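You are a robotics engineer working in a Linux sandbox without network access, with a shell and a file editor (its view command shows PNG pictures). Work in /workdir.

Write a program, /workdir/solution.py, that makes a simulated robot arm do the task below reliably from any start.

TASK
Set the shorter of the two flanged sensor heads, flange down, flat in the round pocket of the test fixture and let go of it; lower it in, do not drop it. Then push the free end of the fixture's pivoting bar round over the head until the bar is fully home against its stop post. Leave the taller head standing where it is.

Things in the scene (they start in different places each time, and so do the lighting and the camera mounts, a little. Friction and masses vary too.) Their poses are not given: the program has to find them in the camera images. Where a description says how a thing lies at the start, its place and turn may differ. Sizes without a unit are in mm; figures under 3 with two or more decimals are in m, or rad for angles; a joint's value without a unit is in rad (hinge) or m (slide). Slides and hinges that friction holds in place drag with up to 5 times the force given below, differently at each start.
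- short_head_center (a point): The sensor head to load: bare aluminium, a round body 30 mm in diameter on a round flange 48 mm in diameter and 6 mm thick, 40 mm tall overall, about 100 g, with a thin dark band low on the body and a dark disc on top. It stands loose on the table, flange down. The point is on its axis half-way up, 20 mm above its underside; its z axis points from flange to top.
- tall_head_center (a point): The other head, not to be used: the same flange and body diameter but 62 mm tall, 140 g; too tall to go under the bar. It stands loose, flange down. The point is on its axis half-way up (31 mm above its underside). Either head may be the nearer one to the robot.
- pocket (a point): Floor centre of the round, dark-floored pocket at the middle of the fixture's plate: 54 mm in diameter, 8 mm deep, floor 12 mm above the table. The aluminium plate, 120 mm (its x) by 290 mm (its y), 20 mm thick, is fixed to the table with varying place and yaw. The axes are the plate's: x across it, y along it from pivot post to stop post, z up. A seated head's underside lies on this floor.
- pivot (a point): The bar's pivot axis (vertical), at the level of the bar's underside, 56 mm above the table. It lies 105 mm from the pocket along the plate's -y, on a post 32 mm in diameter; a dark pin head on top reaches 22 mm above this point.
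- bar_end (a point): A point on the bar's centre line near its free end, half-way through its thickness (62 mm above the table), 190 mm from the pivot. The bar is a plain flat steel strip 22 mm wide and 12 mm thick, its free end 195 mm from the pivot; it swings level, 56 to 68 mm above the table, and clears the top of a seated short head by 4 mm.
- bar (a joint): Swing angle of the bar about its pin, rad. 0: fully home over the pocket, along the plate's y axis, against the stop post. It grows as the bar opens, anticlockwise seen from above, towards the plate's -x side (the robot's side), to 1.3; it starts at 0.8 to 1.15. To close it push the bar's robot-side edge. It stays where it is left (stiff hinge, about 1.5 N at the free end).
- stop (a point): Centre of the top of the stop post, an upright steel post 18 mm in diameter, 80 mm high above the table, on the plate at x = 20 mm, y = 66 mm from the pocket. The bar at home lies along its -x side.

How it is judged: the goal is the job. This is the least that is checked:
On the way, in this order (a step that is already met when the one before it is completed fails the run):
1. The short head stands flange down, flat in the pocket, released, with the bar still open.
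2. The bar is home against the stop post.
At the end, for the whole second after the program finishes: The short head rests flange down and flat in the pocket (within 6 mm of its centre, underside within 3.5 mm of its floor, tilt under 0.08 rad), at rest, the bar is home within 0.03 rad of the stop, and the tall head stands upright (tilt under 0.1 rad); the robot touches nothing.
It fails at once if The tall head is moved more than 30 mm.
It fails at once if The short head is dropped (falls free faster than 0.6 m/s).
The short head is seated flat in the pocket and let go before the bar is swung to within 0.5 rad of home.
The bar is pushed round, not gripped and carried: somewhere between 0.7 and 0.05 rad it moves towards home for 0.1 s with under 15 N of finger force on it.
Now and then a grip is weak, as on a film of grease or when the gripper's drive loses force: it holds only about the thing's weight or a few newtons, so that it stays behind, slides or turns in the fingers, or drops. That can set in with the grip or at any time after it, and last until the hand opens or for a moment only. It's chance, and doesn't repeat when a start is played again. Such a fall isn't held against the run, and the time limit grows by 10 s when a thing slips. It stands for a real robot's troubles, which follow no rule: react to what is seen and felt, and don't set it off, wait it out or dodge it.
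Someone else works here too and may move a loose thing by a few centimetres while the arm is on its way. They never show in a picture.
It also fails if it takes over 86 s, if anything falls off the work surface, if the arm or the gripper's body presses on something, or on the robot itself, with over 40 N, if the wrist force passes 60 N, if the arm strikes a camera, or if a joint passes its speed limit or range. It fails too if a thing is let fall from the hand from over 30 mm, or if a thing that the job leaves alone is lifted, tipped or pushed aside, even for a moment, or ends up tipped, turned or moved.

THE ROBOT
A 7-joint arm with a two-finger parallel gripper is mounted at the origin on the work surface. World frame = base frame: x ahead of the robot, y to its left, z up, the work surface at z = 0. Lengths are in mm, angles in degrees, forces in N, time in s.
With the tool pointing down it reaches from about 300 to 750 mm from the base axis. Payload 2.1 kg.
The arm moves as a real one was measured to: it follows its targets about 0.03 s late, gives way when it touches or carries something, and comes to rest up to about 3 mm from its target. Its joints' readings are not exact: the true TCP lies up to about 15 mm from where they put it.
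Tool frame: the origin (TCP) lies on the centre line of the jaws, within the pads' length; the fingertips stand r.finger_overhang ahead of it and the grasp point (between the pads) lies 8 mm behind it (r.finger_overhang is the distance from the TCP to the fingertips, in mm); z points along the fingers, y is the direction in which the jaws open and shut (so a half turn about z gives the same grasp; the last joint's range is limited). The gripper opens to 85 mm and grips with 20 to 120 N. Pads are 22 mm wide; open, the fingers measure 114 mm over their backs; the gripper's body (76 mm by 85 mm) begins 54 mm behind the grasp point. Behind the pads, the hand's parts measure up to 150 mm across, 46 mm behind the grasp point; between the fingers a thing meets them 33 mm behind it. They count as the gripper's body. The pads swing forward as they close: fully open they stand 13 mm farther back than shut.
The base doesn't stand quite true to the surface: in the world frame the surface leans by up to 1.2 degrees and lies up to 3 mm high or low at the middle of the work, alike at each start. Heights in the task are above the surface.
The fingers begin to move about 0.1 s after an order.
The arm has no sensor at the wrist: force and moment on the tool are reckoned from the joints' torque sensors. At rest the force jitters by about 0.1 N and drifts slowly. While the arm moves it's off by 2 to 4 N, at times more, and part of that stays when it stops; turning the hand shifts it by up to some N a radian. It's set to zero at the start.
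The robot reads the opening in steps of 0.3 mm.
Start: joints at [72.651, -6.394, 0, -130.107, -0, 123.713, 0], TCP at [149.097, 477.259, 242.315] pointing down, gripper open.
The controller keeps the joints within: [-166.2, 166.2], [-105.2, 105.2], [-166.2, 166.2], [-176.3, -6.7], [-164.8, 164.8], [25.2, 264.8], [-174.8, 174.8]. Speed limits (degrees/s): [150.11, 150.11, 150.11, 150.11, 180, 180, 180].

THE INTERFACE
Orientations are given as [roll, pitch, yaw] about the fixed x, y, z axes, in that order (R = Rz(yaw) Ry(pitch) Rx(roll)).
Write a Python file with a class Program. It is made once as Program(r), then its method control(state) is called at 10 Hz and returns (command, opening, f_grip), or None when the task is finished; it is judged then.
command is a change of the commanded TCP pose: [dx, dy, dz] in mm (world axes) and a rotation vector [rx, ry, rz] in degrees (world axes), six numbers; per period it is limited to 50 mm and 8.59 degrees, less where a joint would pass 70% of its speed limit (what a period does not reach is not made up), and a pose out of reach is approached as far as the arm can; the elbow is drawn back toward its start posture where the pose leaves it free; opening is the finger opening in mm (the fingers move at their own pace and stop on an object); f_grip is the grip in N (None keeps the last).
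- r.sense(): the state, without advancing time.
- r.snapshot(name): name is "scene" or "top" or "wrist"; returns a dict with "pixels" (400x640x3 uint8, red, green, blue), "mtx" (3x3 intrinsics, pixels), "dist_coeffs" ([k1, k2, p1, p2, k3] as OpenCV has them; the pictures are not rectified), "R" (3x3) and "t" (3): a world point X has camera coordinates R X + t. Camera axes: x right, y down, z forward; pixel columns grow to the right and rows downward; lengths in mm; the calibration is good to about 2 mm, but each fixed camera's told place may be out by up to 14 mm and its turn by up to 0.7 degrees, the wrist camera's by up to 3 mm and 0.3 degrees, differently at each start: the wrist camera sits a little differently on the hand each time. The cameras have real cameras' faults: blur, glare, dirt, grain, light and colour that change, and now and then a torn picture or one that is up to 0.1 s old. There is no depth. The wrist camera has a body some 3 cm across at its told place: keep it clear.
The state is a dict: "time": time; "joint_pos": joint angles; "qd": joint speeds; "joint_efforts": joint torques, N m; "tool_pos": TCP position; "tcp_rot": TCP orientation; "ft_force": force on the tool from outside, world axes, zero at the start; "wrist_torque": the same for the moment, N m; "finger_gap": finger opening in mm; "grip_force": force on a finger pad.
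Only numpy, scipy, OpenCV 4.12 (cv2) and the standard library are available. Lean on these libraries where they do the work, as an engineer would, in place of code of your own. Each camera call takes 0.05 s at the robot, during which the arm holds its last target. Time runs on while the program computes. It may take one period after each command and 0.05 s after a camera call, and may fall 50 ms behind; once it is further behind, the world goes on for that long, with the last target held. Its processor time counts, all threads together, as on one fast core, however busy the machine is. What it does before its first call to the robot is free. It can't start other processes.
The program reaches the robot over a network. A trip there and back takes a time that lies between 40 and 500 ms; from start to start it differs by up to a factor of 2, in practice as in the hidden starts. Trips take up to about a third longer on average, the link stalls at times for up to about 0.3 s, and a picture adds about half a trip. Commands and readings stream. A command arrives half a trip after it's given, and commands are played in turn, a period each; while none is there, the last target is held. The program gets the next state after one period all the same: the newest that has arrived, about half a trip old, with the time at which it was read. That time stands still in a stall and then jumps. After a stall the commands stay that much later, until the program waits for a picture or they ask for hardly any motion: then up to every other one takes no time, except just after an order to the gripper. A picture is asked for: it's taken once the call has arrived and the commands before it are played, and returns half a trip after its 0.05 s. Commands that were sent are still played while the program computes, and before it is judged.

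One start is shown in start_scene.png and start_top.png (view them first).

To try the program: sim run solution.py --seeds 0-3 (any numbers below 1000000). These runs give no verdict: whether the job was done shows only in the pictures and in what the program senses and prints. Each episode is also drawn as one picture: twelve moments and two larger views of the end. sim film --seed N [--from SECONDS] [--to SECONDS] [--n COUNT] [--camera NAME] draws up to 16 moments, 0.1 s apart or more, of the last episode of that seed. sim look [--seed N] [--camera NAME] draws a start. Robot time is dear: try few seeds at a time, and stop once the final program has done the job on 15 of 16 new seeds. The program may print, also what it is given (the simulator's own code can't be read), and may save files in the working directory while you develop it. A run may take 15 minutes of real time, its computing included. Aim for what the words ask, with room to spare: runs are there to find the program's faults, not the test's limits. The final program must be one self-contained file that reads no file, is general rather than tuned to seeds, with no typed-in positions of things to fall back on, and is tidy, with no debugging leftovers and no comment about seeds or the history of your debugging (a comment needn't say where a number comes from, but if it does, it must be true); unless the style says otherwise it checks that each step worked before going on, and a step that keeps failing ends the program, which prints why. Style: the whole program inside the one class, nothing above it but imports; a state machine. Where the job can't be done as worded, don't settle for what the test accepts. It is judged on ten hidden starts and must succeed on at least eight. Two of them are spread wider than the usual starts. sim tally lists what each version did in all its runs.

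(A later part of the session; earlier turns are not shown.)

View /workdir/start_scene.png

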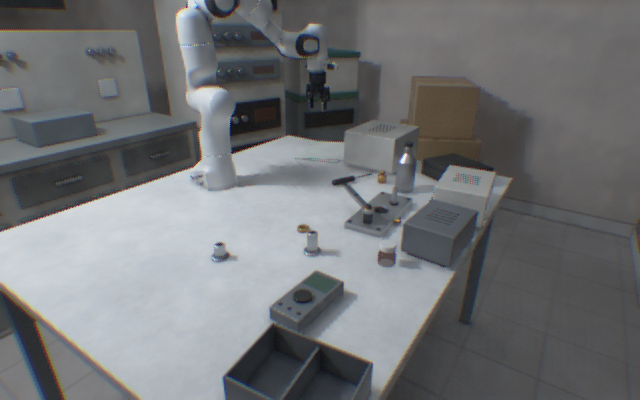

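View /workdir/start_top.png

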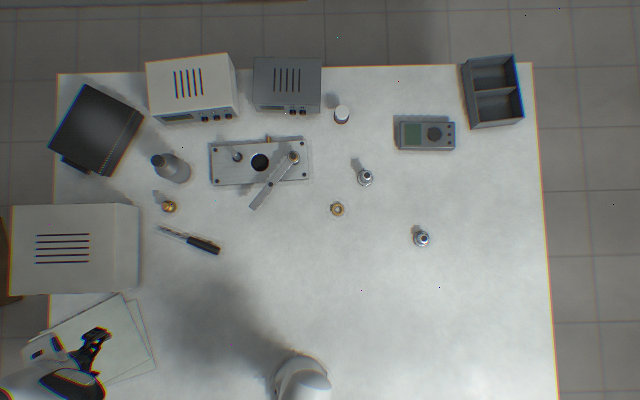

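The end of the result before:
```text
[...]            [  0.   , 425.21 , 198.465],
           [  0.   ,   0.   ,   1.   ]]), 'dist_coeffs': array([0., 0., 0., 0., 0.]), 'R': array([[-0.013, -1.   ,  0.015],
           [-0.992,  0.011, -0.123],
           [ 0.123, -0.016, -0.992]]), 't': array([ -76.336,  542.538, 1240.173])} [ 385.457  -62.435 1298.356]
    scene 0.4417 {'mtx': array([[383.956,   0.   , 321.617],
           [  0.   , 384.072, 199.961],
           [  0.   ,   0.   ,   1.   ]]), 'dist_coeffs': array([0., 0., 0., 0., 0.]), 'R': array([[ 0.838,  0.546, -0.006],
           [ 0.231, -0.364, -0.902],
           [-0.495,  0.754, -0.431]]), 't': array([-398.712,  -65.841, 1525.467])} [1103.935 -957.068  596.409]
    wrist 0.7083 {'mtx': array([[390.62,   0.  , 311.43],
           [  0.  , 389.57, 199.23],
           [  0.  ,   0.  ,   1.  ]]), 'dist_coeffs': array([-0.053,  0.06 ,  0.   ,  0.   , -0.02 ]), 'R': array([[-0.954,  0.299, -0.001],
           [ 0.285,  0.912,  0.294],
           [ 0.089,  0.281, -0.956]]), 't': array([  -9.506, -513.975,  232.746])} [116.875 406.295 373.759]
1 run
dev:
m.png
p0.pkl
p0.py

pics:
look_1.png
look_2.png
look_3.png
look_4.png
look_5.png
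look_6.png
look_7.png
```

```bash
cd /workdir; python3 -c "
import cv2,numpy as np,pickle
d=pickle.load(open('dev/p0.pkl','rb'))
p=d['top'];im=p['pixels'][:,:,::-1]
a=cv2.resize(im[90:270,170:470],None,fx=4,fy=4,interpolation=cv2.INTER_CUBIC)
b=cv2.resize(d['scene']['pixels'][140:290,170:470,::-1],None,fx=4,fy=4,interpolation=cv2.INTER_CUBIC)
cv2.imwrite('dev/m.png',np.vstack([a,b]))
C=-p['R'].T@p['t']
for u,v,z in [(260,162,20),(366,176,62),(423,238,40),(294,158,78),(252,207,68)]:
  r=p['R'].T@np.linalg.inv(p['mtx'])@[u,v,1];print(C+r*(z-C[2])/r[2])
"
```

View /workdir/dev/m.png

```text
[657.5455736   91.21921176  20.        ]
[ 603.37392102 -226.53038008   62.        ]
[ 419.46066755 -393.3764344    40.        ]
[656.12769955 -14.93981256  78.        ]
[514.54915193 108.14961137  68.        ]
```

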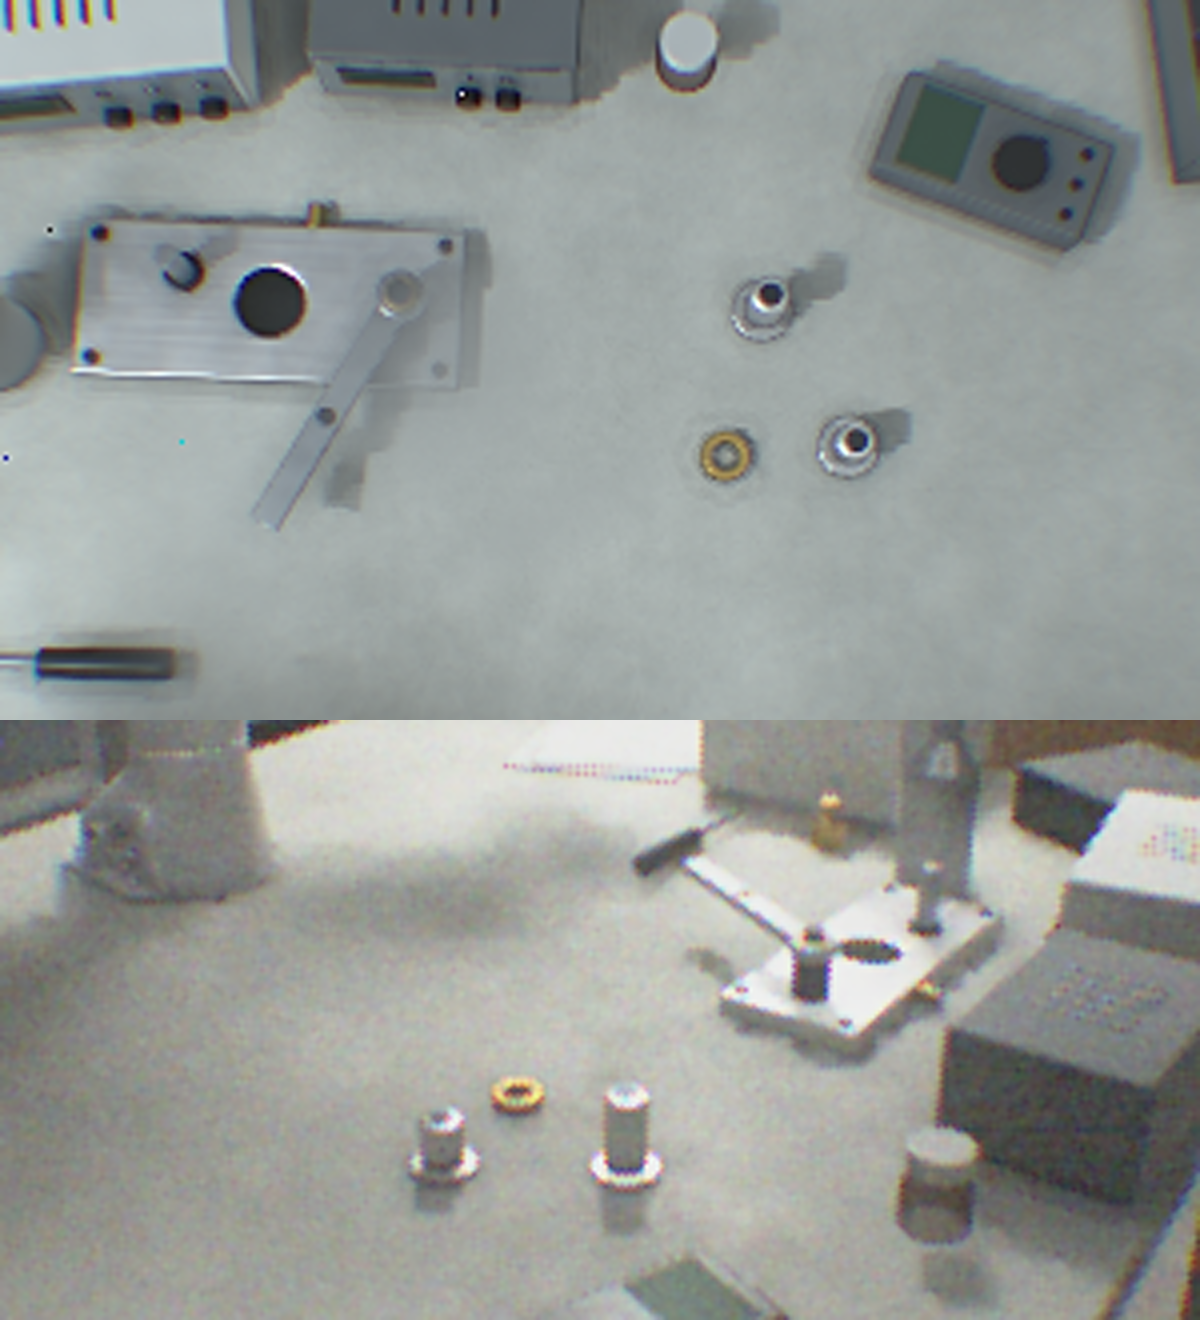

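```bash
cd /workdir; mkdir -p dev/top; for s in $(seq 1 40); do f=$(sim look --seed $s --camera top | awk '{print $2}'); cp $f dev/top/$s.png; done
cat > dev/p1.py <<'E'
import numpy as np, pickle
from scipy.spatial.transform import Rotation as Ro
class Program:
    def __init__(s,r): s.r=r; s.g=None; s.log=[]
    def control(s,st):
        s.st=st
        if s.g is None:
            s.p=np.array(st['tool_pos']); s.R=Ro.from_euler('xyz',st['tcp_rot'],degrees=True); s.g=s.run(); s.o=85; s.tr=[]
        c=next(s.g,None); s.tr.append((st,s.p.copy()))
        if c is None:
            pickle.dump((s.log,s.tr),open('dev/p1.pkl','wb')); return None
        return c,s.o,40
    def move(s,p,yaw,v=250):
        R=Ro.from_euler('xyz',[180,0,yaw],degrees=True); d=np.array(p)-s.p; w=(R*s.R.inv()).as_rotvec(degrees=True)
        n=int(max(np.linalg.norm(d)/v*15,np.linalg.norm(w)/50*15,5)); a=0
        for i in range(1,n+1):
            u=i/n; b=u*u*(3-2*u); s.p=s.p+d*(b-a); yield np.r_[d,w]*(b-a); a=b
        s.R=R
        for i in range(6): yield np.zeros(6)
        print(s.st['time'],s.st['tool_pos']-s.p,s.st['tcp_rot'],s.st['ft_force'],s.st['joint_pos'])
        s.log.append((s.r.snapshot('wrist'),s.r.sense()))
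    def run(s):
        np.set_printoptions(precision=2,suppress=True,linewidth=200)
        p=s.r.snapshot('top');C=-p['R'].T@p['t']
        def bp(u,v,z):
            r=p['R'].T@np.linalg.inv(p['mtx'])@[u,v,1];return (C+r*(z-C[2])/r[2])[:2]
        P=bp(237,165,20);T=bp(362,163,62);S=bp(384,200,40);print(P,T,S)
        yield from s.move([400,250,300],80)
        yield from s.move([P[0]-60,P[1],230],0)
        yield from s.move([P[0]-20,P[1]+20,220],80)
        yield from s.move([P[0],P[1],140],80)
        yield from s.move([T[0],T[1],140],80)
        yield from s.move([S[0],S[1],140],80)
        yield from s.move([S[0],S[1],80],80)
        s.o=0
        yield from s.move([P[0]-30,P[1]+60,140],0)
E
sim run dev/p1.py --seeds 0; python3 -c "
import cv2,numpy as np,pickle
l,tr=pickle.load(open('dev/p1.pkl','rb'))
im=[x[0]['pixels'][:,:,::-1] for x in l]
cv2.imwrite('dev/m.png',np.vstack([np.hstack(im[i:i+2]) for i in (0,2,4,6)]))"
```

View /workdir/dev/m.png

```text
seed 0: ran (22.22 s)
  peaks (forces smoothed over 0.04 s; joint_speed as a share of its limit): {'wrist_N': 2.81, 'joint_speed': 0.36}
  printed:
    [648.92 161.22] [ 642.59 -215.71] [ 533.98 -281.36]
    2.7917 [ 0.54 -0.21  0.14] [179.78  -0.08  79.89] [-1.38  0.3  -1.56] [  47.69  -15.    -14.63 -129.89   -4.26  115.51  -44.53]
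    6.0583 [ 0.14  0.59 -0.64] [-179.88   -0.11    0.  ] [ 3.76 -4.28 -0.9 ] [  24.29   12.83   -9.59 -107.96    2.56  120.73   13.63]
    9.325 [ 0.21  0.59 -0.03] [179.82  -0.15  79.87] [-2.94  0.31  0.01] [ 14.08  20.72   2.3  -97.74  -0.86 118.67 -63.23]
    10.7083 [ 0.12  0.03 -0.04] [179.95   0.06  79.95] [-0.52  0.12  0.56] [ 13.12  28.44   0.99 -98.1   -0.68 126.55 -65.56]
    13.775 [ 0.26  0.42 -0.09] [179.79  -0.09  80.  ] [-1.41  0.47 -0.83] [ -15.05   29.94   -4.08  -95.78    2.66  125.82 -100.14]
    15.3333 [-0.23  0.6   0.32] [179.91  -0.12  79.96] [-1.33 -0.39  0.  ] [ -23.55   18.02   -4.44 -114.51    2.05  132.51 -109.12]
    16.7 [0.7  0.57 0.37] [179.82  -0.07  80.  ] [-0.75  1.35 -1.73] [ -25.13   23.93   -2.69 -115.68    1.87  139.72 -109.01]
    20.5833 [-0.19  0.49  0.03] [-179.84   -0.09   -0.06] [ 4.7  -5.84 -1.24] [  19.43   26.43    0.28 -101.35   -0.    127.92   19.74]
seed 0 drawn, picture: /workdir/pics/film_2_0.png
1 run
```

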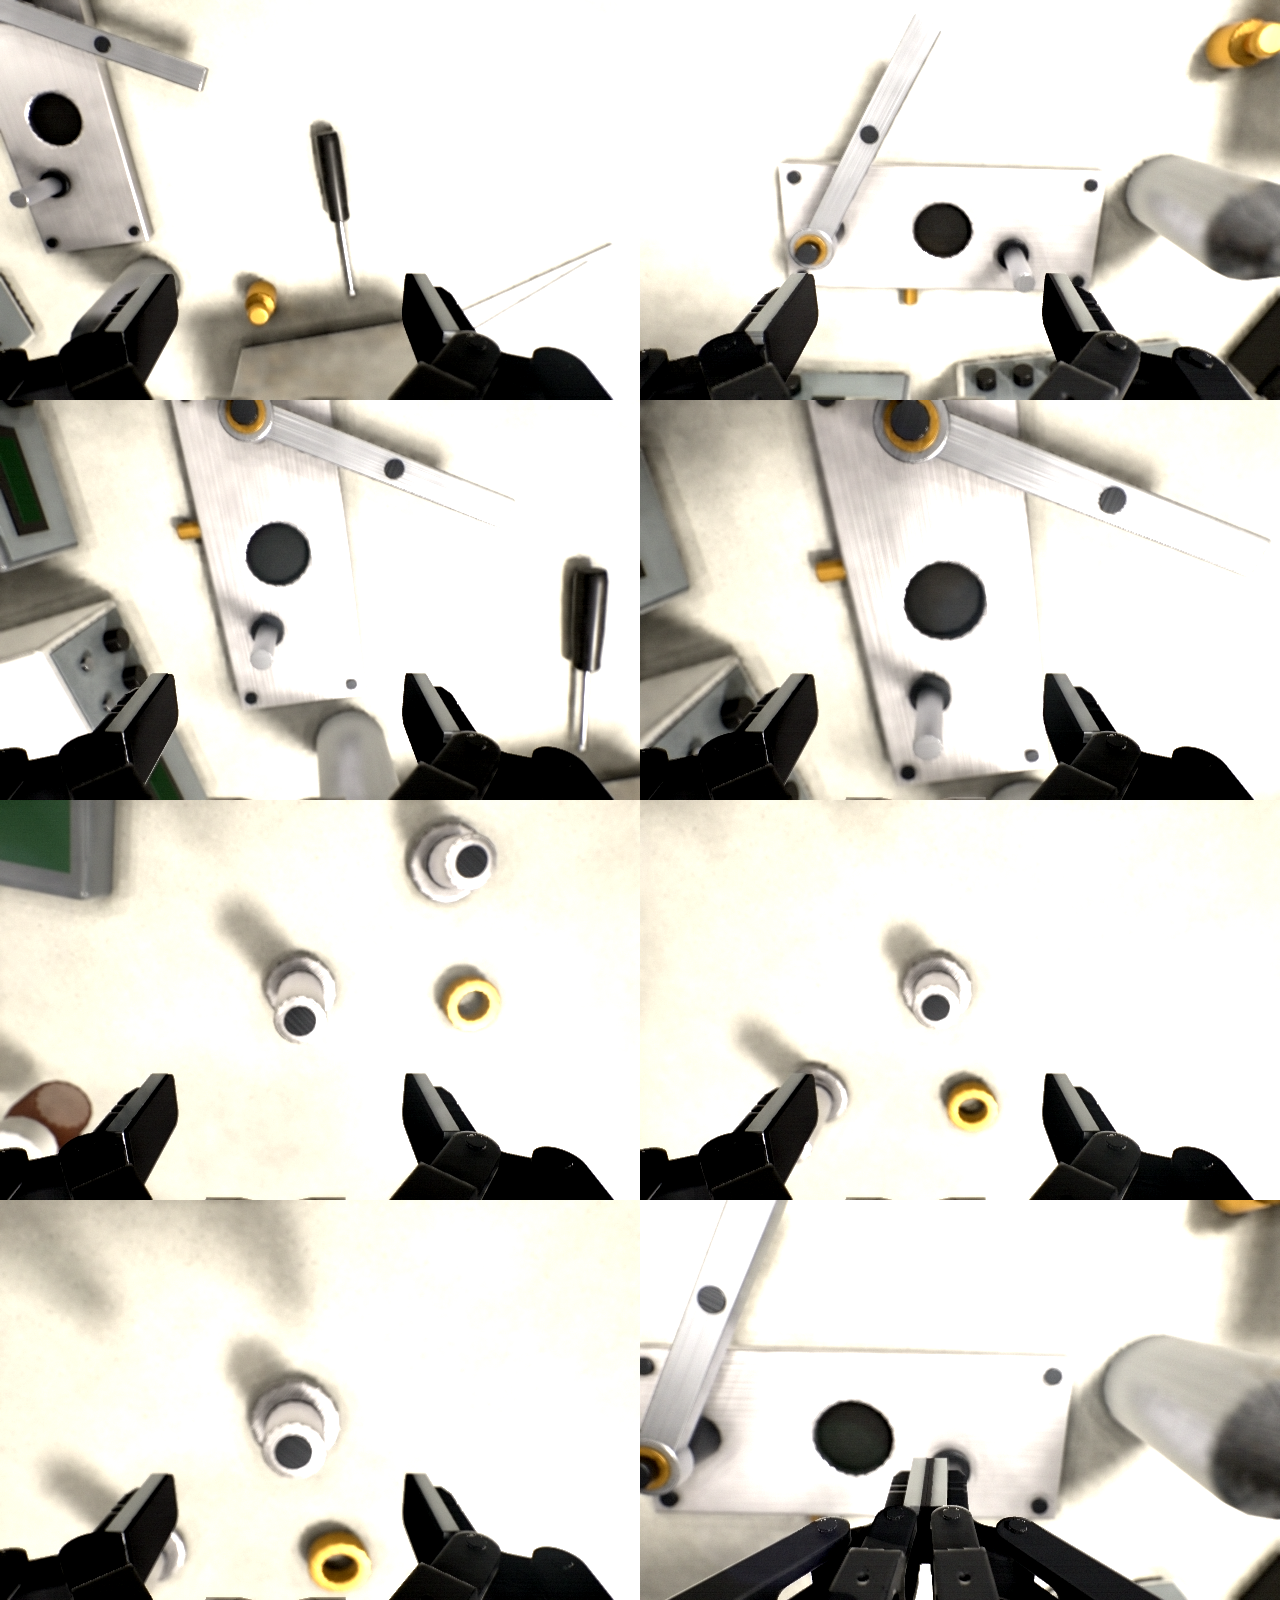

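```bash
cd /workdir; cat > dev/det.py <<'E'
import cv2,numpy as np,pickle,time
def slopes(p,uv):
    n=cv2.undistortPoints(np.asarray(uv,float).reshape(-1,1,2),p['mtx'],p['dist_coeffs']).reshape(-1,2)
    r=np.c_[n,np.ones(len(n))]@p['R']
    return r[:,:2]/-r[:,2:]
def circle(q):
    m=q.mean(0);d=q-m
    s=np.linalg.lstsq(np.c_[2*d,np.ones(len(q))],(d*d).sum(1),rcond=None)[0]
    r=np.sqrt(s[2]+s[:2]@s[:2]); return m+s[:2],r,np.linalg.norm(d-s[:2],axis=1)-r
def discs(p):
    g=cv2.GaussianBlur(cv2.cvtColor(p['pixels'],cv2.COLOR_RGB2GRAY),(0,0),1.0)
    gf=g.astype(np.float32); seeds=[]
    for lv in np.geomspace(8,225,18):
        cs,_=cv2.findContours((g<lv).astype(np.uint8),cv2.RETR_LIST,cv2.CHAIN_APPROX_NONE)
        for c in cs:
            if not 16<=len(c)<=600: continue
            a=-cv2.contourArea(c,True)
            if a<0.055*len(c)**2: continue
            (u,v),(w,h),an=cv2.fitEllipse(c)
            if w<0.65*h or abs(a/(np.pi*w*h/4)-1)>0.06: continue
            if all(np.hypot(u-s[0],v-s[1])>0.2*h or abs(np.log(h/s[3]))>0.2 for s in seeds): seeds.append((u,v,w,h,an))
    out=[];t=np.linspace(0,2*np.pi,48,endpoint=False)
    for u,v,w,h,an in seeds:
        c,s=np.cos(np.radians(an)),np.sin(np.radians(an))
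        e=np.c_[w/2*np.cos(t),h/2*np.sin(t)]@[[c,s],[-s,c]]; n=e/np.linalg.norm(e,axis=1)[:,None]
        k=np.linspace(-1,1,25)*min(w/2,max(4,0.12*w))
        P=((u,v)+e[:,None]+n[:,None]*k[:,None]).astype(np.float32)
        I=cv2.remap(gf,P[...,0],P[...,1],cv2.INTER_LINEAR,borderMode=cv2.BORDER_REPLICATE)
        d=np.diff(I,axis=1); W=np.maximum(d-0.6*d.max(1,keepdims=True),0)+1e-9
        o=(W*(k[1:]+k[:-1])/2).sum(1)/W.sum(1)
        q=slopes(p,(u,v)+e+n*o[:,None]); ok=np.ones(48,bool)
        for i in range(3):
            m,r,_=circle(q[ok]); res=np.abs(np.linalg.norm(q-m,axis=1)-r)*390; ok=res<max(0.6,2.5*np.median(res))
        out.append(dict(uv=(u,v),q=m,r=r,res=np.median(res),con=np.median(I[:,-1])/max(np.median(I[:,0]),1)))
    return out
if __name__=='__main__':
    np.set_printoptions(precision=2,suppress=True)
    l,tr=pickle.load(open('dev/p1.pkl','rb'))
    D=[]
    for p,st in l:
        t=time.time();d=discs(p);print('t',time.time()-t);D.append(d)
        for x in d: print(np.array(x['uv']),round(x['r']*390,2),round(x['res'],2),round(x['con'],2))
    F={'pocket':{0:(55,118),1:(302,230),2:(278,153),3:(305,200),7:(213,238)},'pocket23':{2:(278,153),3:(305,200)},'dot':{0:(102,44),1:(229,134),2:(394,68),3:(472,99),7:(71,99)},'dot23':{0:(102,44),2:(394,68),3:(472,99)},
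    'pin':{1:(170,251),3:(270,20)},'s++':{0:(52,242),2:(251,297),3:(268,372),7:(399,305)},'s-+':{0:(133,230),1:(451,185),2:(351,284),3:(391,355),7:(412,176)},
    'short':{4:(471,61),5:(295,207),6:(293,252)}}
    for k,f in F.items():
        A=[];b=[];ob=[]
        for i,uv in f.items():
            p=l[i][0];C=-p['R'].T@p['t'];x=min(D[i],key=lambda x:np.hypot(*np.subtract(x['uv'],uv)));ob.append((C,x))
            q=x['q'];A+=[[1,0,q[0]],[0,1,q[1]]];b+=list(C[:2]+q*C[2])
        X=np.linalg.lstsq(A,b,rcond=None)[0];print(k,X,np.array(A)@X-b,np.array([2*x['r']*(C[2]-X[2]) for C,x in ob]))
    for i in (1,2,3,7):
        p=l[i][0];C=-p['R'].T@p['t'];pk=max(D[i],key=lambda x:x['r']);h=27/pk['r'];print(i,C[:2]+pk['q']*h,C[2]-h)
        for x in D[i]: print('   ',np.array(x['uv']),[ (x['q']*(h-dz)-pk['q']*h,round(2*x['r']*(h-dz),1)) for dz in (0,48,58)])
E
python3 dev/det.py
```

View /workdir/pics/film_2_0.png

```text
t 0.020062923431396484
[ 55.49 118.85] 26.43 0.12 45.52
[ 51.25 242.5 ] 5.64 0.35 63.88
[ 51.29 242.41] 6.27 0.42 104.4
[133.25 230.5 ] 5.36 0.31 6.22
[101.51  43.95] 7.46 0.12 4.51
[ 51.63 242.43] 6.48 0.57 124.28
[133.31 230.6 ] 5.78 0.36 9.0
[ 51.7  242.37] 6.57 0.65 77.25
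[101.64  43.9 ] 7.47 0.12 4.89
[ 51.97 242.39] 7.27 0.65 3.24
[133.43 230.33] 5.83 0.34 9.37
[ 17.83 199.37] 9.02 0.29 1.98
[132.54 229.71] 6.11 0.12 3.58
[ 56.07 119.27] 26.45 0.16 77.67
t 0.01003885269165039
[302.62 229.57] 31.4 0.15 7.3
[345.32 379.89] 16.35 1.72 3.37
[382.09 375.71] 16.41 1.78 3.8
[167.76 251.52] 14.72 0.7 2.23
[229.18 135.17] 8.99 0.11 3.0
[344.73 379.28] 16.39 1.67 3.81
[450.41 185.36] 6.65 0.17 3.51
[153.22 177.23] 7.02 0.23 3.32
[600.82 248.21] 41.05 5.76 2.05
[228.88 134.45] 9.18 0.07 3.45
[167.09 252.39] 15.1 1.48 2.77
[153.35 177.02] 7.04 0.24 3.55
[450.5  185.07] 6.63 0.19 3.83
[384.21 283.61] 11.92 0.68 1.32
[450.35 185.22] 6.64 0.19 3.71
[153.5 177. ] 7.04 0.23 3.55
t 0.008140325546264648
[128.82 272.03] 8.81 1.74 44.08
[114.5  239.98] 15.18 0.9 9.01
[250.67 297.77] 7.27 0.33 4.21
[132.11 275.7 ] 15.39 1.5 12.1
[277.32 153.44] 32.42 0.34 4.84
[250.65 297.8 ] 7.49 0.26 5.09
[393.72  68.31] 9.46 0.13 3.4
[250.8  297.62] 7.47 0.29 5.49
[350.56 283.46] 6.2 0.17 1.94
[393.73  68.33] 9.45 0.13 3.69
[350.65 283.59] 6.18 0.17 1.98
t 0.008016109466552734
[426.28 339.78] 26.71 3.89 31.87
[267.69 372.38] 9.78 0.58 5.88
[267.6  372.24] 10.16 0.67 7.01
[303.88 200.25] 42.76 0.29 4.97
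[265.19  20.06] 17.23 1.12 1.67
[267.76 372.24] 10.17 0.63 7.68
[472.09  98.39] 13.03 0.28 2.65
[264.04  19.77] 22.57 2.57 2.43
[390.84 355.07] 8.87 0.41 2.23
[267.02 371.71] 10.86 0.18 2.72
[391.07 355.06] 8.83 0.44 2.32
[471.93  99.44] 13.2 0.17 2.78
t 0.004719734191894531
[297.4  220.17] 16.51 0.35 3.53
[471.4   60.76] 14.94 0.13 3.93
[299.12 220.47] 16.99 0.14 4.31
[473.76 206.22] 16.54 0.23 2.46
t 0.003958225250244141
[295.13 206.9 ] 14.65 0.17 3.53
[332.67 311.05] 16.47 0.18 3.19
[295.07 207.03] 14.66 0.15 3.58
t 0.00423431396484375
[338.88 367.74] 20.85 0.63 3.74
[292.42 251.49] 20.31 0.14 3.4
[339.79 368.34] 21.53 0.26 2.96
t 0.008991241455078125
[ 27.91 299.44] 8.79 0.36 4.3
[214.02 236.49] 43.13 0.32 7.53
[399.2  306.61] 9.36 0.38 4.06
[ 28.58 299.11] 10.35 0.8 6.2
[399.01 305.96] 9.91 0.42 5.05
[ 28.84 298.91] 10.78 0.82 7.29
[606.91 269.31] 48.06 6.91 1.59
[399.07 305.69] 9.99 0.42 5.84
[412.5  176.41] 9.0 0.18 2.26
[71.13 99.64] 13.76 0.21 2.34
[399.29 305.59] 10.02 0.46 4.84
[412.4  176.32] 9.0 0.19 2.37
pocket [645.96 164.11  27.23] [-1.44 -3.19 -0.14  0.92  0.09  1.19  1.37  1.55  0.12 -0.47] [54.86 53.77 53.96 53.68 54.13]
pocket23 [645.17 162.6   27.84] [-0.62 -0.22  0.62  0.22] [53.86 53.55]
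dot [551.02 111.92  74.89] [-0.77 -2.77 -0.34  0.75  0.12  1.16  0.96  1.39  0.03 -0.53] [13.69 13.47 13.43 13.35 13.9 ]
dot23 [550.92 111.99  75.13] [-0.75 -2.73 -0.02  1.24  0.77  1.49] [13.68 13.42 13.33]
pin [641.42  59.14  84.23] [ 0.04  0.06 -0.04 -0.06] [20.9  16.59]
s++ [699.38 295.    27.53] [-3.47 -4.19  0.58  1.61  2.1   2.06  0.79  0.53] [15.08 12.42 12.75 12.55]
s-+ [603.49 297.32  25.29] [-2.22 -4.   -0.03  1.09  0.32  1.22  1.5   1.68  0.43  0.02] [12.73 11.43 10.35 11.17 11.39]
short [ 533.87 -282.84   50.62] [-0.4   0.45 -0.04  0.18  0.44 -0.63] [16.94 16.65 16.83]
1 [629.67 379.73] 104.65810228872402
    [302.62 229.57] [(array([ -14.63, -214.64]), np.float64(41.3)), (array([ -33.88, -213.47]), np.float64(33.6)), (array([ -37.89, -213.22]), np.float64(32.0))]
    [345.32 379.89] [(array([ 116.01, -180.25]), np.float64(21.5)), (array([  72.31, -185.51]), np.float64(17.5)), (array([  63.21, -186.61]), np.float64(16.6))]
    [382.09 375.71] [(array([ 112.12, -150.34]), np.float64(21.6)), (array([  69.15, -161.2 ]), np.float64(17.5)), (array([  60.2 , -163.46]), np.float64(16.7))]
    [167.76 251.52] [(array([   2.18, -312.37]), np.float64(19.4)), (array([ -20.22, -292.91]), np.float64(15.7)), (array([ -24.89, -288.85]), np.float64(15.0))]
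    [229.18 135.17] [(array([ -82.19, -262.23]), np.float64(11.8)), (array([ -88.8 , -252.15]), np.float64(9.6)), (array([ -90.18, -250.05]), np.float64(9.1))]
    [344.73 379.28] [(array([ 115.94, -180.4 ]), np.float64(21.6)), (array([  72.25, -185.63]), np.float64(17.5)), (array([  63.15, -186.72]), np.float64(16.7))]
    [450.41 185.36] [(array([ -47.74, -113.  ]), np.float64(8.7)), (array([ -60.79, -130.84]), np.float64(7.1)), (array([ -63.51, -134.56]), np.float64(6.8))]
    [153.22 177.23] [(array([ -53.6 , -315.64]), np.float64(9.2)), (array([ -65.56, -295.57]), np.float64(7.5)), (array([ -68.05, -291.38]), np.float64(7.1))]
    [600.82 248.21] [(array([0., 0.]), np.float64(54.0)), (array([-21.99, -38.99]), np.float64(43.9)), (array([-26.57, -47.11]), np.float64(41.8))]
    [228.88 134.45] [(array([ -82.38, -262.3 ]), np.float64(12.1)), (array([ -88.96, -252.21]), np.float64(9.8)), (array([ -90.33, -250.1 ]), np.float64(9.3))]
    [167.09 252.39] [(array([   3.08, -312.74]), np.float64(19.9)), (array([ -19.49, -293.21]), np.float64(16.1)), (array([ -24.19, -289.14]), np.float64(15.4))]
    [153.35 177.02] [(array([ -53.61, -315.63]), np.float64(9.3)), (array([ -65.57, -295.56]), np.float64(7.5)), (array([ -68.06, -291.38]), np.float64(7.2))]
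    [450.5  185.07] [(array([ -47.74, -113.01]), np.float64(8.7)), (array([ -60.8 , -130.85]), np.float64(7.1)), (array([ -63.52, -134.57]), np.float64(6.8))]
    [384.21 283.61] [(array([  28.03, -154.43]), np.float64(15.7)), (array([   0.8 , -164.52]), np.float64(12.7)), (array([  -4.88, -166.62]), np.float64(12.1))]
    [450.35 185.22] [(array([ -47.74, -113.01]), np.float64(8.7)), (array([ -60.8 , -130.85]), np.float64(7.1)), (array([ -63.52, -134.57]), np.float64(6.8))]
    [153.5 177. ] [(array([ -53.61, -315.63]), np.float64(9.3)), (array([ -65.57, -295.55]), np.float64(7.5)), (array([ -68.06, -291.37]), np.float64(7.2))]
2 [645.9  162.96] 27.006006796659392
    [128.82 272.03] [(array([160.57,  84.16]), np.float64(14.7)), (array([130.9 ,  63.52]), np.float64(12.5)), (array([124.72,  59.22]), np.float64(12.1))]
    [114.5  239.98] [(array([161.73,  51.25]), np.float64(25.3)), (array([131.88,  35.48]), np.float64(21.5)), (array([125.67,  32.19]), np.float64(20.8))]
    [250.67 297.77] [(array([ 53.18, 130.74]), np.float64(12.1)), (array([ 39.38, 103.22]), np.float64(10.3)), (array([36.51, 97.48]), np.float64(9.9))]
    [132.11 275.7 ] [(array([157.11,  89.67]), np.float64(25.6)), (array([127.95,  68.22]), np.float64(21.8)), (array([121.87,  63.75]), np.float64(21.1))]
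    [277.32 153.44] [(array([0., 0.]), np.float64(54.0)), (array([-5.94, -8.2 ]), np.float64(46.0)), (array([-7.18, -9.91]), np.float64(44.4))]
    [250.65 297.8 ] [(array([ 53.02, 130.74]), np.float64(12.5)), (array([ 39.25, 103.22]), np.float64(10.6)), (array([36.38, 97.48]), np.float64(10.2))]
    [393.72  68.31] [(array([-104.48,  -51.63]), np.float64(15.7)), (array([-94.97, -52.2 ]), np.float64(13.4)), (array([-92.99, -52.32]), np.float64(12.9))]
    [250.8  297.62] [(array([ 53.05, 130.74]), np.float64(12.4)), (array([ 39.27, 103.21]), np.float64(10.6)), (array([36.4 , 97.48]), np.float64(10.2))]
    [350.56 283.46] [(array([-42.68, 132.13]), np.float64(10.3)), (array([-42.31, 104.4 ]), np.float64(8.8)), (array([-42.24,  98.62]), np.float64(8.5))]
    [393.73  68.33] [(array([-104.48,  -51.63]), np.float64(15.7)), (array([-94.98, -52.19]), np.float64(13.4)), (array([-93.  , -52.31]), np.float64(12.9))]
    [350.65 283.59] [(array([-42.71, 132.15]), np.float64(10.3)), (array([-42.34, 104.42]), np.float64(8.8)), (array([-42.26,  98.64]), np.float64(8.5))]
3 [644.7 163. ] 25.787482204225654
    [426.28 339.78] [(array([-70.17, 123.45]), np.float64(33.7)), (array([-60.13,  84.69]), np.float64(27.2)), (array([-58.03,  76.62]), np.float64(25.8))]
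    [267.69 372.38] [(array([ 53.09, 131.59]), np.float64(12.3)), (array([39.1 , 91.24]), np.float64(9.9)), (array([36.19, 82.84]), np.float64(9.4))]
    [267.6  372.24] [(array([ 53.08, 131.42]), np.float64(12.8)), (array([39.1 , 91.11]), np.float64(10.3)), (array([36.19, 82.71]), np.float64(9.8))]
    [303.88 200.25] [(array([0., 0.]), np.float64(54.0)), (array([ -3.63, -14.7 ]), np.float64(43.5)), (array([ -4.39, -17.76]), np.float64(41.3))]
    [265.19  20.06] [(array([   1.56, -112.64]), np.float64(21.8)), (array([  -2.38, -105.38]), np.float64(17.5)), (array([  -3.2 , -103.87]), np.float64(16.6))]
    [267.76 372.24] [(array([ 53.09, 131.41]), np.float64(12.8)), (array([39.11, 91.1 ]), np.float64(10.3)), (array([36.19, 82.7 ]), np.float64(9.8))]
    [472.09  98.39] [(array([-113.63,  -46.95]), np.float64(16.4)), (array([-95.12, -52.5 ]), np.float64(13.2)), (array([-91.26, -53.65]), np.float64(12.6))]
    [264.04  19.77] [(array([   3.13, -115.44]), np.float64(28.5)), (array([  -1.11, -107.64]), np.float64(23.0)), (array([  -2.  , -106.01]), np.float64(21.8))]
    [390.84 355.07] [(array([-42.58, 132.24]), np.float64(11.2)), (array([-37.92,  91.77]), np.float64(9.0)), (array([-36.94,  83.33]), np.float64(8.6))]
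    [267.02 371.71] [(array([ 53.34, 131.22]), np.float64(13.7)), (array([39.31, 90.95]), np.float64(11.0)), (array([36.38, 82.56]), np.float64(10.5))]
    [391.07 355.06] [(array([-42.65, 132.22]), np.float64(11.2)), (array([-37.97,  91.75]), np.float64(9.0)), (array([-37.  ,  83.32]), np.float64(8.5))]
    [471.93  99.44] [(array([-113.56,  -46.77]), np.float64(16.7)), (array([-95.06, -52.35]), np.float64(13.4)), (array([-91.2 , -53.51]), np.float64(12.7))]
7 [658.81 416.6 ] 52.833637200384345
    [ 27.91 299.44] [(array([  18.98, -368.97]), np.float64(9.9)), (array([ -10.81, -328.77]), np.float64(7.7)), (array([ -17.01, -320.4 ]), np.float64(7.3))]
    [214.02 236.49] [(array([ -23.86, -245.06]), np.float64(48.5)), (array([ -44.26, -232.01]), np.float64(37.8)), (array([ -48.51, -229.29]), np.float64(35.6))]
    [399.2  306.61] [(array([  23.97, -128.59]), np.float64(10.5)), (array([  -6.9 , -141.06]), np.float64(8.2)), (array([ -13.34, -143.65]), np.float64(7.7))]
    [ 28.58 299.11] [(array([  18.43, -368.46]), np.float64(11.6)), (array([ -11.23, -328.38]), np.float64(9.1)), (array([ -17.41, -320.03]), np.float64(8.5))]
    [399.01 305.96] [(array([  23.64, -128.68]), np.float64(11.1)), (array([  -7.17, -141.12]), np.float64(8.7)), (array([ -13.58, -143.71]), np.float64(8.2))]
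    [ 28.84 298.91] [(array([  18.15, -368.37]), np.float64(12.1)), (array([ -11.45, -328.3 ]), np.float64(9.5)), (array([ -17.62, -319.96]), np.float64(8.9))]
    [606.91 269.31] [(array([0., 0.]), np.float64(54.0)), (array([-25.63, -40.63]), np.float64(42.2)), (array([-30.96, -49.1 ]), np.float64(39.7))]
    [399.07 305.69] [(array([  23.57, -128.68]), np.float64(11.2)), (array([  -7.22, -141.12]), np.float64(8.8)), (array([ -13.64, -143.72]), np.float64(8.3))]
    [412.5  176.41] [(array([ -62.58, -126.68]), np.float64(10.1)), (array([ -74.5 , -139.56]), np.float64(7.9)), (array([ -76.98, -142.24]), np.float64(7.4))]
    [71.13 99.64] [(array([-106.79, -317.43]), np.float64(15.5)), (array([-109.02, -288.52]), np.float64(12.1)), (array([-109.49, -282.5 ]), np.float64(11.4))]
    [399.29 305.59] [(array([  23.55, -128.68]), np.float64(11.3)), (array([  -7.24, -141.13]), np.float64(8.8)), (array([ -13.65, -143.72]), np.float64(8.3))]
    [412.4  176.32] [(array([ -62.58, -126.69]), np.float64(10.1)), (array([ -74.5 , -139.57]), np.float64(7.9)), (array([ -76.98, -142.25]), np.float64(7.4))]
```

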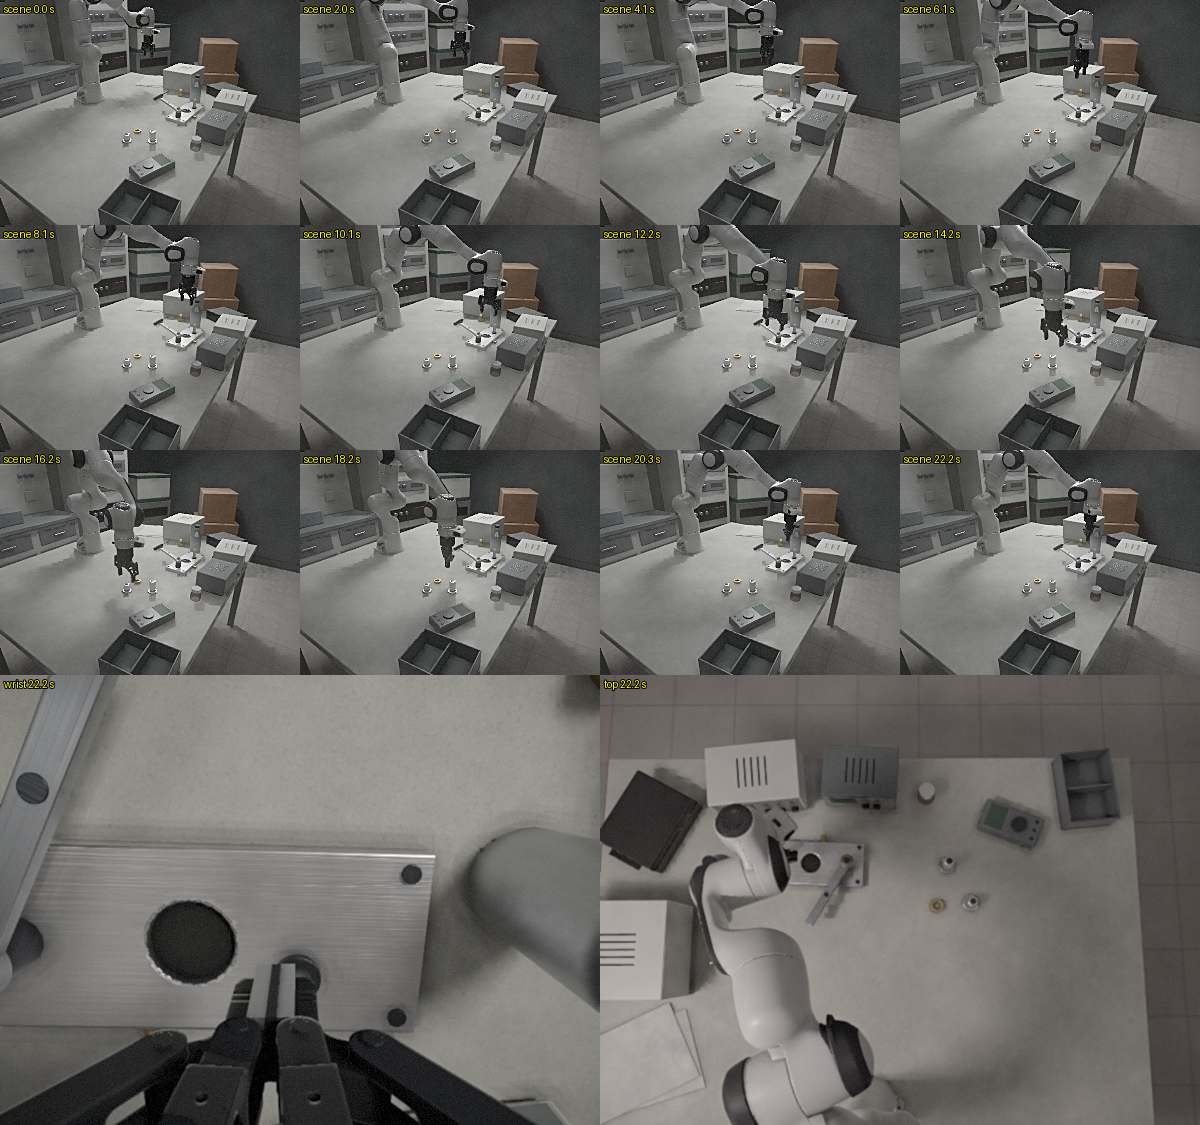

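```bash
cd /workdir; cat > dev/top.py <<'E'
import cv2,numpy as np,pickle,time
from scipy import ndimage as ndi
p=pickle.load(open('dev/p0.pkl','rb'))['top']
G=np.stack(np.meshgrid(np.arange(150,900,2.),np.arange(-700,600,2.),indexing='ij'),-1)
def plan(p,z):
    X=np.dstack([G,np.full(G.shape[:2],z)]);c=X@p['R'].T+p['t'];uv=(c/c[...,2:])@p['mtx'].T
    return cv2.remap(p['pixels'],uv[...,:2].astype(np.float32),None,cv2.INTER_LINEAR,borderMode=cv2.BORDER_REPLICATE)
def spot(L,ri,ro,rank=1):
    k=cv2.getStructuringElement(cv2.MORPH_ELLIPSE,(int(ri)//2*2+1,)*2).astype(np.float32)
    inner=cv2.filter2D(L,-1,k/k.sum())
    ring=[cv2.warpAffine(L,np.float32([[1,0,ro/2*np.cos(a)],[0,1,ro/2*np.sin(a)]]),L.shape[::-1],borderMode=cv2.BORDER_REPLICATE) for a in np.arange(8)*np.pi/4]
    return (np.min(ring,0)+np.mean(ring,0))/2-inner if rank else np.min(ring,0)-inner
def peaks(S,n,sz=21):
    i=np.argwhere((S==ndi.maximum_filter(S,sz))&(S>0));i=i[np.argsort(-S[tuple(i.T)])[:n]];return [(G[a,b],S[a,b]) for a,b in i]
def at(M,P): return ndi.map_coordinates(M,np.moveaxis((P-G[0,0])/2,-1,0),order=1,mode='nearest')
out=[]
for s in range(0,41):
    if s: p['pixels']=cv2.imread(f'dev/top/{s}.png')[:,:,::-1].copy()
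    t=time.time()
    im=plan(p,20);C=np.log(cv2.GaussianBlur(im.astype(np.float32),(0,0),0.8)+12);L=C.mean(2)
    sc=np.clip(spot(L,3,10,0),0,.25);best=[]
    A=np.radians(np.arange(-75,75,1.));Z=np.array([48+132j,48-132j,-48+132j,-48-132j])*np.exp(1j*A)[:,None];Z=np.stack([Z.real,Z.imag],-1)
    sc=ndi.maximum_filter(sc,5)
    for P,v in peaks(spot(L,24,33),6):
        k=at(sc,P+Z).sum(1);best.append((k.max()*min(v,.8),P,A[k.argmax()],v))
    best.sort(key=lambda b:-b[0]);_,P,a,v=best[0]
    loc=(G-P)@np.array([[np.cos(a),-np.sin(a)],[np.sin(a),np.cos(a)]])
    fix=((abs(loc)<(70,155)).all(-1))
    H=spot(L,5,12)
    yel=cv2.blur(C[...,0]-C[...,2],(15,15));yel-=np.median(yel)
    bg=np.log(cv2.medianBlur(im[...,1].copy(),41)+12.);tb=np.log(cv2.medianBlur(im[...,1].copy(),201)+12.)
    H=np.minimum(H,2*spot(L,5,12,0))-3*np.maximum(yel-.08,0)-2*np.maximum(tb-bg-.15,0)
    rr=np.linalg.norm(G,axis=-1);H[fix|(rr<280)|(rr>790)|((np.linalg.norm(loc-(0,-105),axis=-1)<125)&(loc[...,1]>-95)&(loc[...,0]<0))]=0
    hs=peaks(H,5)
    print(s,P,round(np.degrees(a)),np.round([best[0][0],best[1][0],v],2),[(h[0].astype(int).tolist(),round(float(h[1]),2)) for h in hs[:4]],round(time.time()-t,2))
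    im=im[:,:,::-1].copy();px=lambda P:tuple(((P-G[0,0])/2)[::-1].astype(int).tolist())
    for z in Z[np.argmin(abs(A-a))]: cv2.circle(im,px(P+z),6,(0,255,0),1)
    for i,h in enumerate(hs[:3]): cv2.circle(im,px(h[0]),18,(0,0,255) if i<2 else (255,0,0),2)
    out.append(cv2.resize(im[::-1,::-1][:330,60:600],None,fx=.55,fy=.55,interpolation=cv2.INTER_AREA))
cv2.imwrite('dev/m.png',np.vstack([np.hstack(out[i:i+5]) for i in range(0,40,5)]))
E
python3 dev/top.py
```

View /workdir/dev/m.png

```text
0 [648. 162.] -3 [0.69 0.11 1.  ] [([650, -222], 0.76), ([538, -284], 0.69), ([716, 120], 0.17), ([264, 520], 0.11)] 0.1
1 [628.  72.] 23 [0.8  0.04 1.01] [([468, -304], 0.53), ([618, -166], 0.53), ([704, 74], 0.3), ([446, 356], 0.17)] 0.06
2 [614.  72.] -4 [0.8  0.08 1.37] [([498, -326], 0.88), ([678, -160], 0.86), ([182, 580], 0.44), ([346, 192], 0.21)] 0.06
3 [598.  88.] 11 [0.78 0.01 0.78] [([636, -260], 0.85), ([568, -400], 0.62), ([204, 542], 0.47), ([674, 68], 0.18)] 0.06
4 [648.  -2.] -3 [0.8  0.07 1.22] [([640, -266], 0.61), ([540, -296], 0.57), ([788, -50], 0.49), ([180, 556], 0.24)] 0.06
5 [622. 190.] 3 [0.65 0.11 0.65] [([698, -252], 0.72), ([460, -320], 0.66), ([694, 158], 0.34), ([170, 570], 0.13)] 0.06
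6 [588. 166.] 5 [0.8  0.1  1.26] [([436, -258], 0.62), ([576, -270], 0.56), ([160, 584], 0.27), ([392, 304], 0.24)] 0.06
7 [604. 190.] 0 [0.8  0.08 1.31] [([444, -388], 0.78), ([500, -206], 0.76), ([188, 564], 0.44), ([410, 256], 0.29)] 0.06
8 [636. 190.] 15 [0.8  0.09 1.34] [([662, -300], 0.78), ([400, -386], 0.57), ([736, 92], 0.29), ([440, 338], 0.22)] 0.06
9 [588.  32.] 19 [0.8  0.07 0.99] [([528, -140], 0.87), ([510, -312], 0.69), ([372, 238], 0.35), ([666, 22], 0.26)] 0.07
10 [630.  30.] -3 [0.8  0.06 1.21] [([718, -204], 0.65), ([210, 578], 0.63), ([392, -354], 0.52), ([498, 366], 0.21)] 0.06
11 [534. 104.] -3 [0.61 0.06 0.61] [([608, -292], 0.47), ([382, -252], 0.36), ([166, 540], 0.22), ([424, -192], 0.15)] 0.06
12 [522. 238.] -1 [0.8  0.11 1.43] [([460, -248], 0.7), ([572, -368], 0.6), ([170, 580], 0.36), ([398, 264], 0.26)] 0.06
13 [672. 148.] 3 [0.8  0.03 1.15] [([676, -280], 0.67), ([504, -286], 0.65), ([744, 118], 0.26), ([168, 554], 0.21)] 0.06
14 [642.  64.] 18 [0.8  0.09 0.96] [([518, -248], 0.49), ([610, -168], 0.44), ([540, 150], 0.26), ([464, 264], 0.2)] 0.06
15 [608.  24.] -5 [0.8  0.08 1.24] [([380, -334], 0.47), ([666, -216], 0.47), ([198, 550], 0.29), ([454, 232], 0.28)] 0.07
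16 [632. 118.] 7 [0.8  0.08 1.17] [([516, -182], 0.74), ([462, -308], 0.55), ([786, -42], 0.36), ([748, -148], 0.32)] 0.06
17 [672. -26.] 4 [0.8  0.09 1.11] [([530, -250], 0.81), ([464, -328], 0.77), ([412, 234], 0.38), ([442, 304], 0.34)] 0.06
18 [626.  46.] -5 [0.8  0.03 1.27] [([592, -192], 0.64), ([446, -286], 0.58), ([212, 552], 0.54), ([236, 570], 0.29)] 0.06
19 [632. 144.] -4 [0.8  0.1  1.27] [([636, -128], 0.72), ([466, -300], 0.5), ([158, 578], 0.31), ([468, -264], 0.24)] 0.06
20 [676. 136.] 10 [0.8  0.08 1.2 ] [([660, -184], 0.63), ([432, -332], 0.59), ([172, 580], 0.53), ([432, 226], 0.18)] 0.06
21 [568. 146.] -1 [0.8  0.11 1.26] [([492, -322], 0.62), ([660, -282], 0.59), ([730, -148], 0.34), ([632, -278], 0.21)] 0.07
22 [636. -28.] 14 [0.8  0.08 1.29] [([490, -304], 0.69), ([162, 562], 0.66), ([538, -214], 0.64), ([538, 72], 0.3)] 0.06
23 [662. 130.] -3 [0.8  0.04 1.08] [([478, -348], 0.58), ([552, -260], 0.55), ([402, 278], 0.42), ([370, 200], 0.41)] 0.06
24 [568. 148.] 8 [0.8  0.13 1.59] [([620, -284], 0.92), ([542, -340], 0.91), ([178, 556], 0.66), ([644, 122], 0.28)] 0.06
25 [580.  40.] 7 [0.8  0.04 1.15] [([528, -382], 0.5), ([666, -270], 0.45), ([180, 548], 0.21), ([500, -138], 0.17)] 0.06
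26 [668. 142.] 14 [0.8  0.01 1.22] [([648, -172], 0.71), ([488, -326], 0.63), ([186, 554], 0.34), ([748, -166], 0.25)] 0.06
27 [628.  58.] 3 [0.8  0.03 1.29] [([476, -332], 0.75), ([600, -376], 0.64), ([448, 182], 0.34), ([472, 256], 0.3)] 0.07
28 [576. 186.] -5 [0.8  0.16 1.26] [([332, -326], 0.67), ([632, -294], 0.61), ([162, 546], 0.3), ([726, -188], 0.27)] 0.06
29 [600. -46.] 4 [0.8  0.08 1.24] [([618, -292], 0.76), ([444, -220], 0.71), ([432, 286], 0.28), ([762, -188], 0.21)] 0.06
30 [644. 120.] 13 [0.8  0.1  1.41] [([670, -232], 0.68), ([424, -360], 0.53), ([768, -120], 0.32), ([718, 114], 0.27)] 0.06
31 [674.  72.] 7 [0.8  0.04 1.16] [([394, -308], 0.62), ([626, -178], 0.61), ([788, -22], 0.41), ([400, 316], 0.25)] 0.06
32 [646. 200.] 6 [0.69 0.09 0.69] [([690, -266], 0.67), ([612, -228], 0.64), ([720, 172], 0.29), ([170, 566], 0.11)] 0.06
33 [728.  -2.] 1 [0.8  0.05 1.31] [([196, 572], 0.8), ([516, -250], 0.63), ([654, -254], 0.61), ([430, 204], 0.2)] 0.06
34 [596. 120.] 12 [0.8  0.08 1.33] [([512, -282], 0.82), ([674, -236], 0.72), ([184, 566], 0.42), ([770, -134], 0.39)] 0.06
35 [636. 156.] 23 [0.8  0.08 1.22] [([396, -284], 0.7), ([694, -158], 0.56), ([388, 360], 0.18), ([250, 544], 0.18)] 0.06
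36 [656. 192.] 6 [0.63 0.07 0.63] [([426, -268], 0.65), ([492, -154], 0.62), ([744, -144], 0.23), ([446, 336], 0.22)] 0.06
37 [656. 142.] 16 [0.8  0.08 0.88] [([602, -276], 0.84), ([332, -352], 0.65), ([734, 130], 0.3), ([372, 342], 0.12)] 0.06
38 [672.   0.] 13 [0.75 0.13 1.05] [([430, -276], 0.75), ([542, -284], 0.6), ([316, 506], 0.17), ([204, 554], 0.16)] 0.06
39 [656. 200.] 6 [0.8  0.09 1.44] [([576, -150], 0.35), ([372, 278], 0.27), ([516, -300], 0.26), ([350, 206], 0.22)] 0.06
40 [586.  18.] -3 [0.8  0.03 1.19] [([584, -338], 0.61), ([440, -328], 0.55), ([420, 228], 0.25), ([396, 150], 0.22)] 0.06
```

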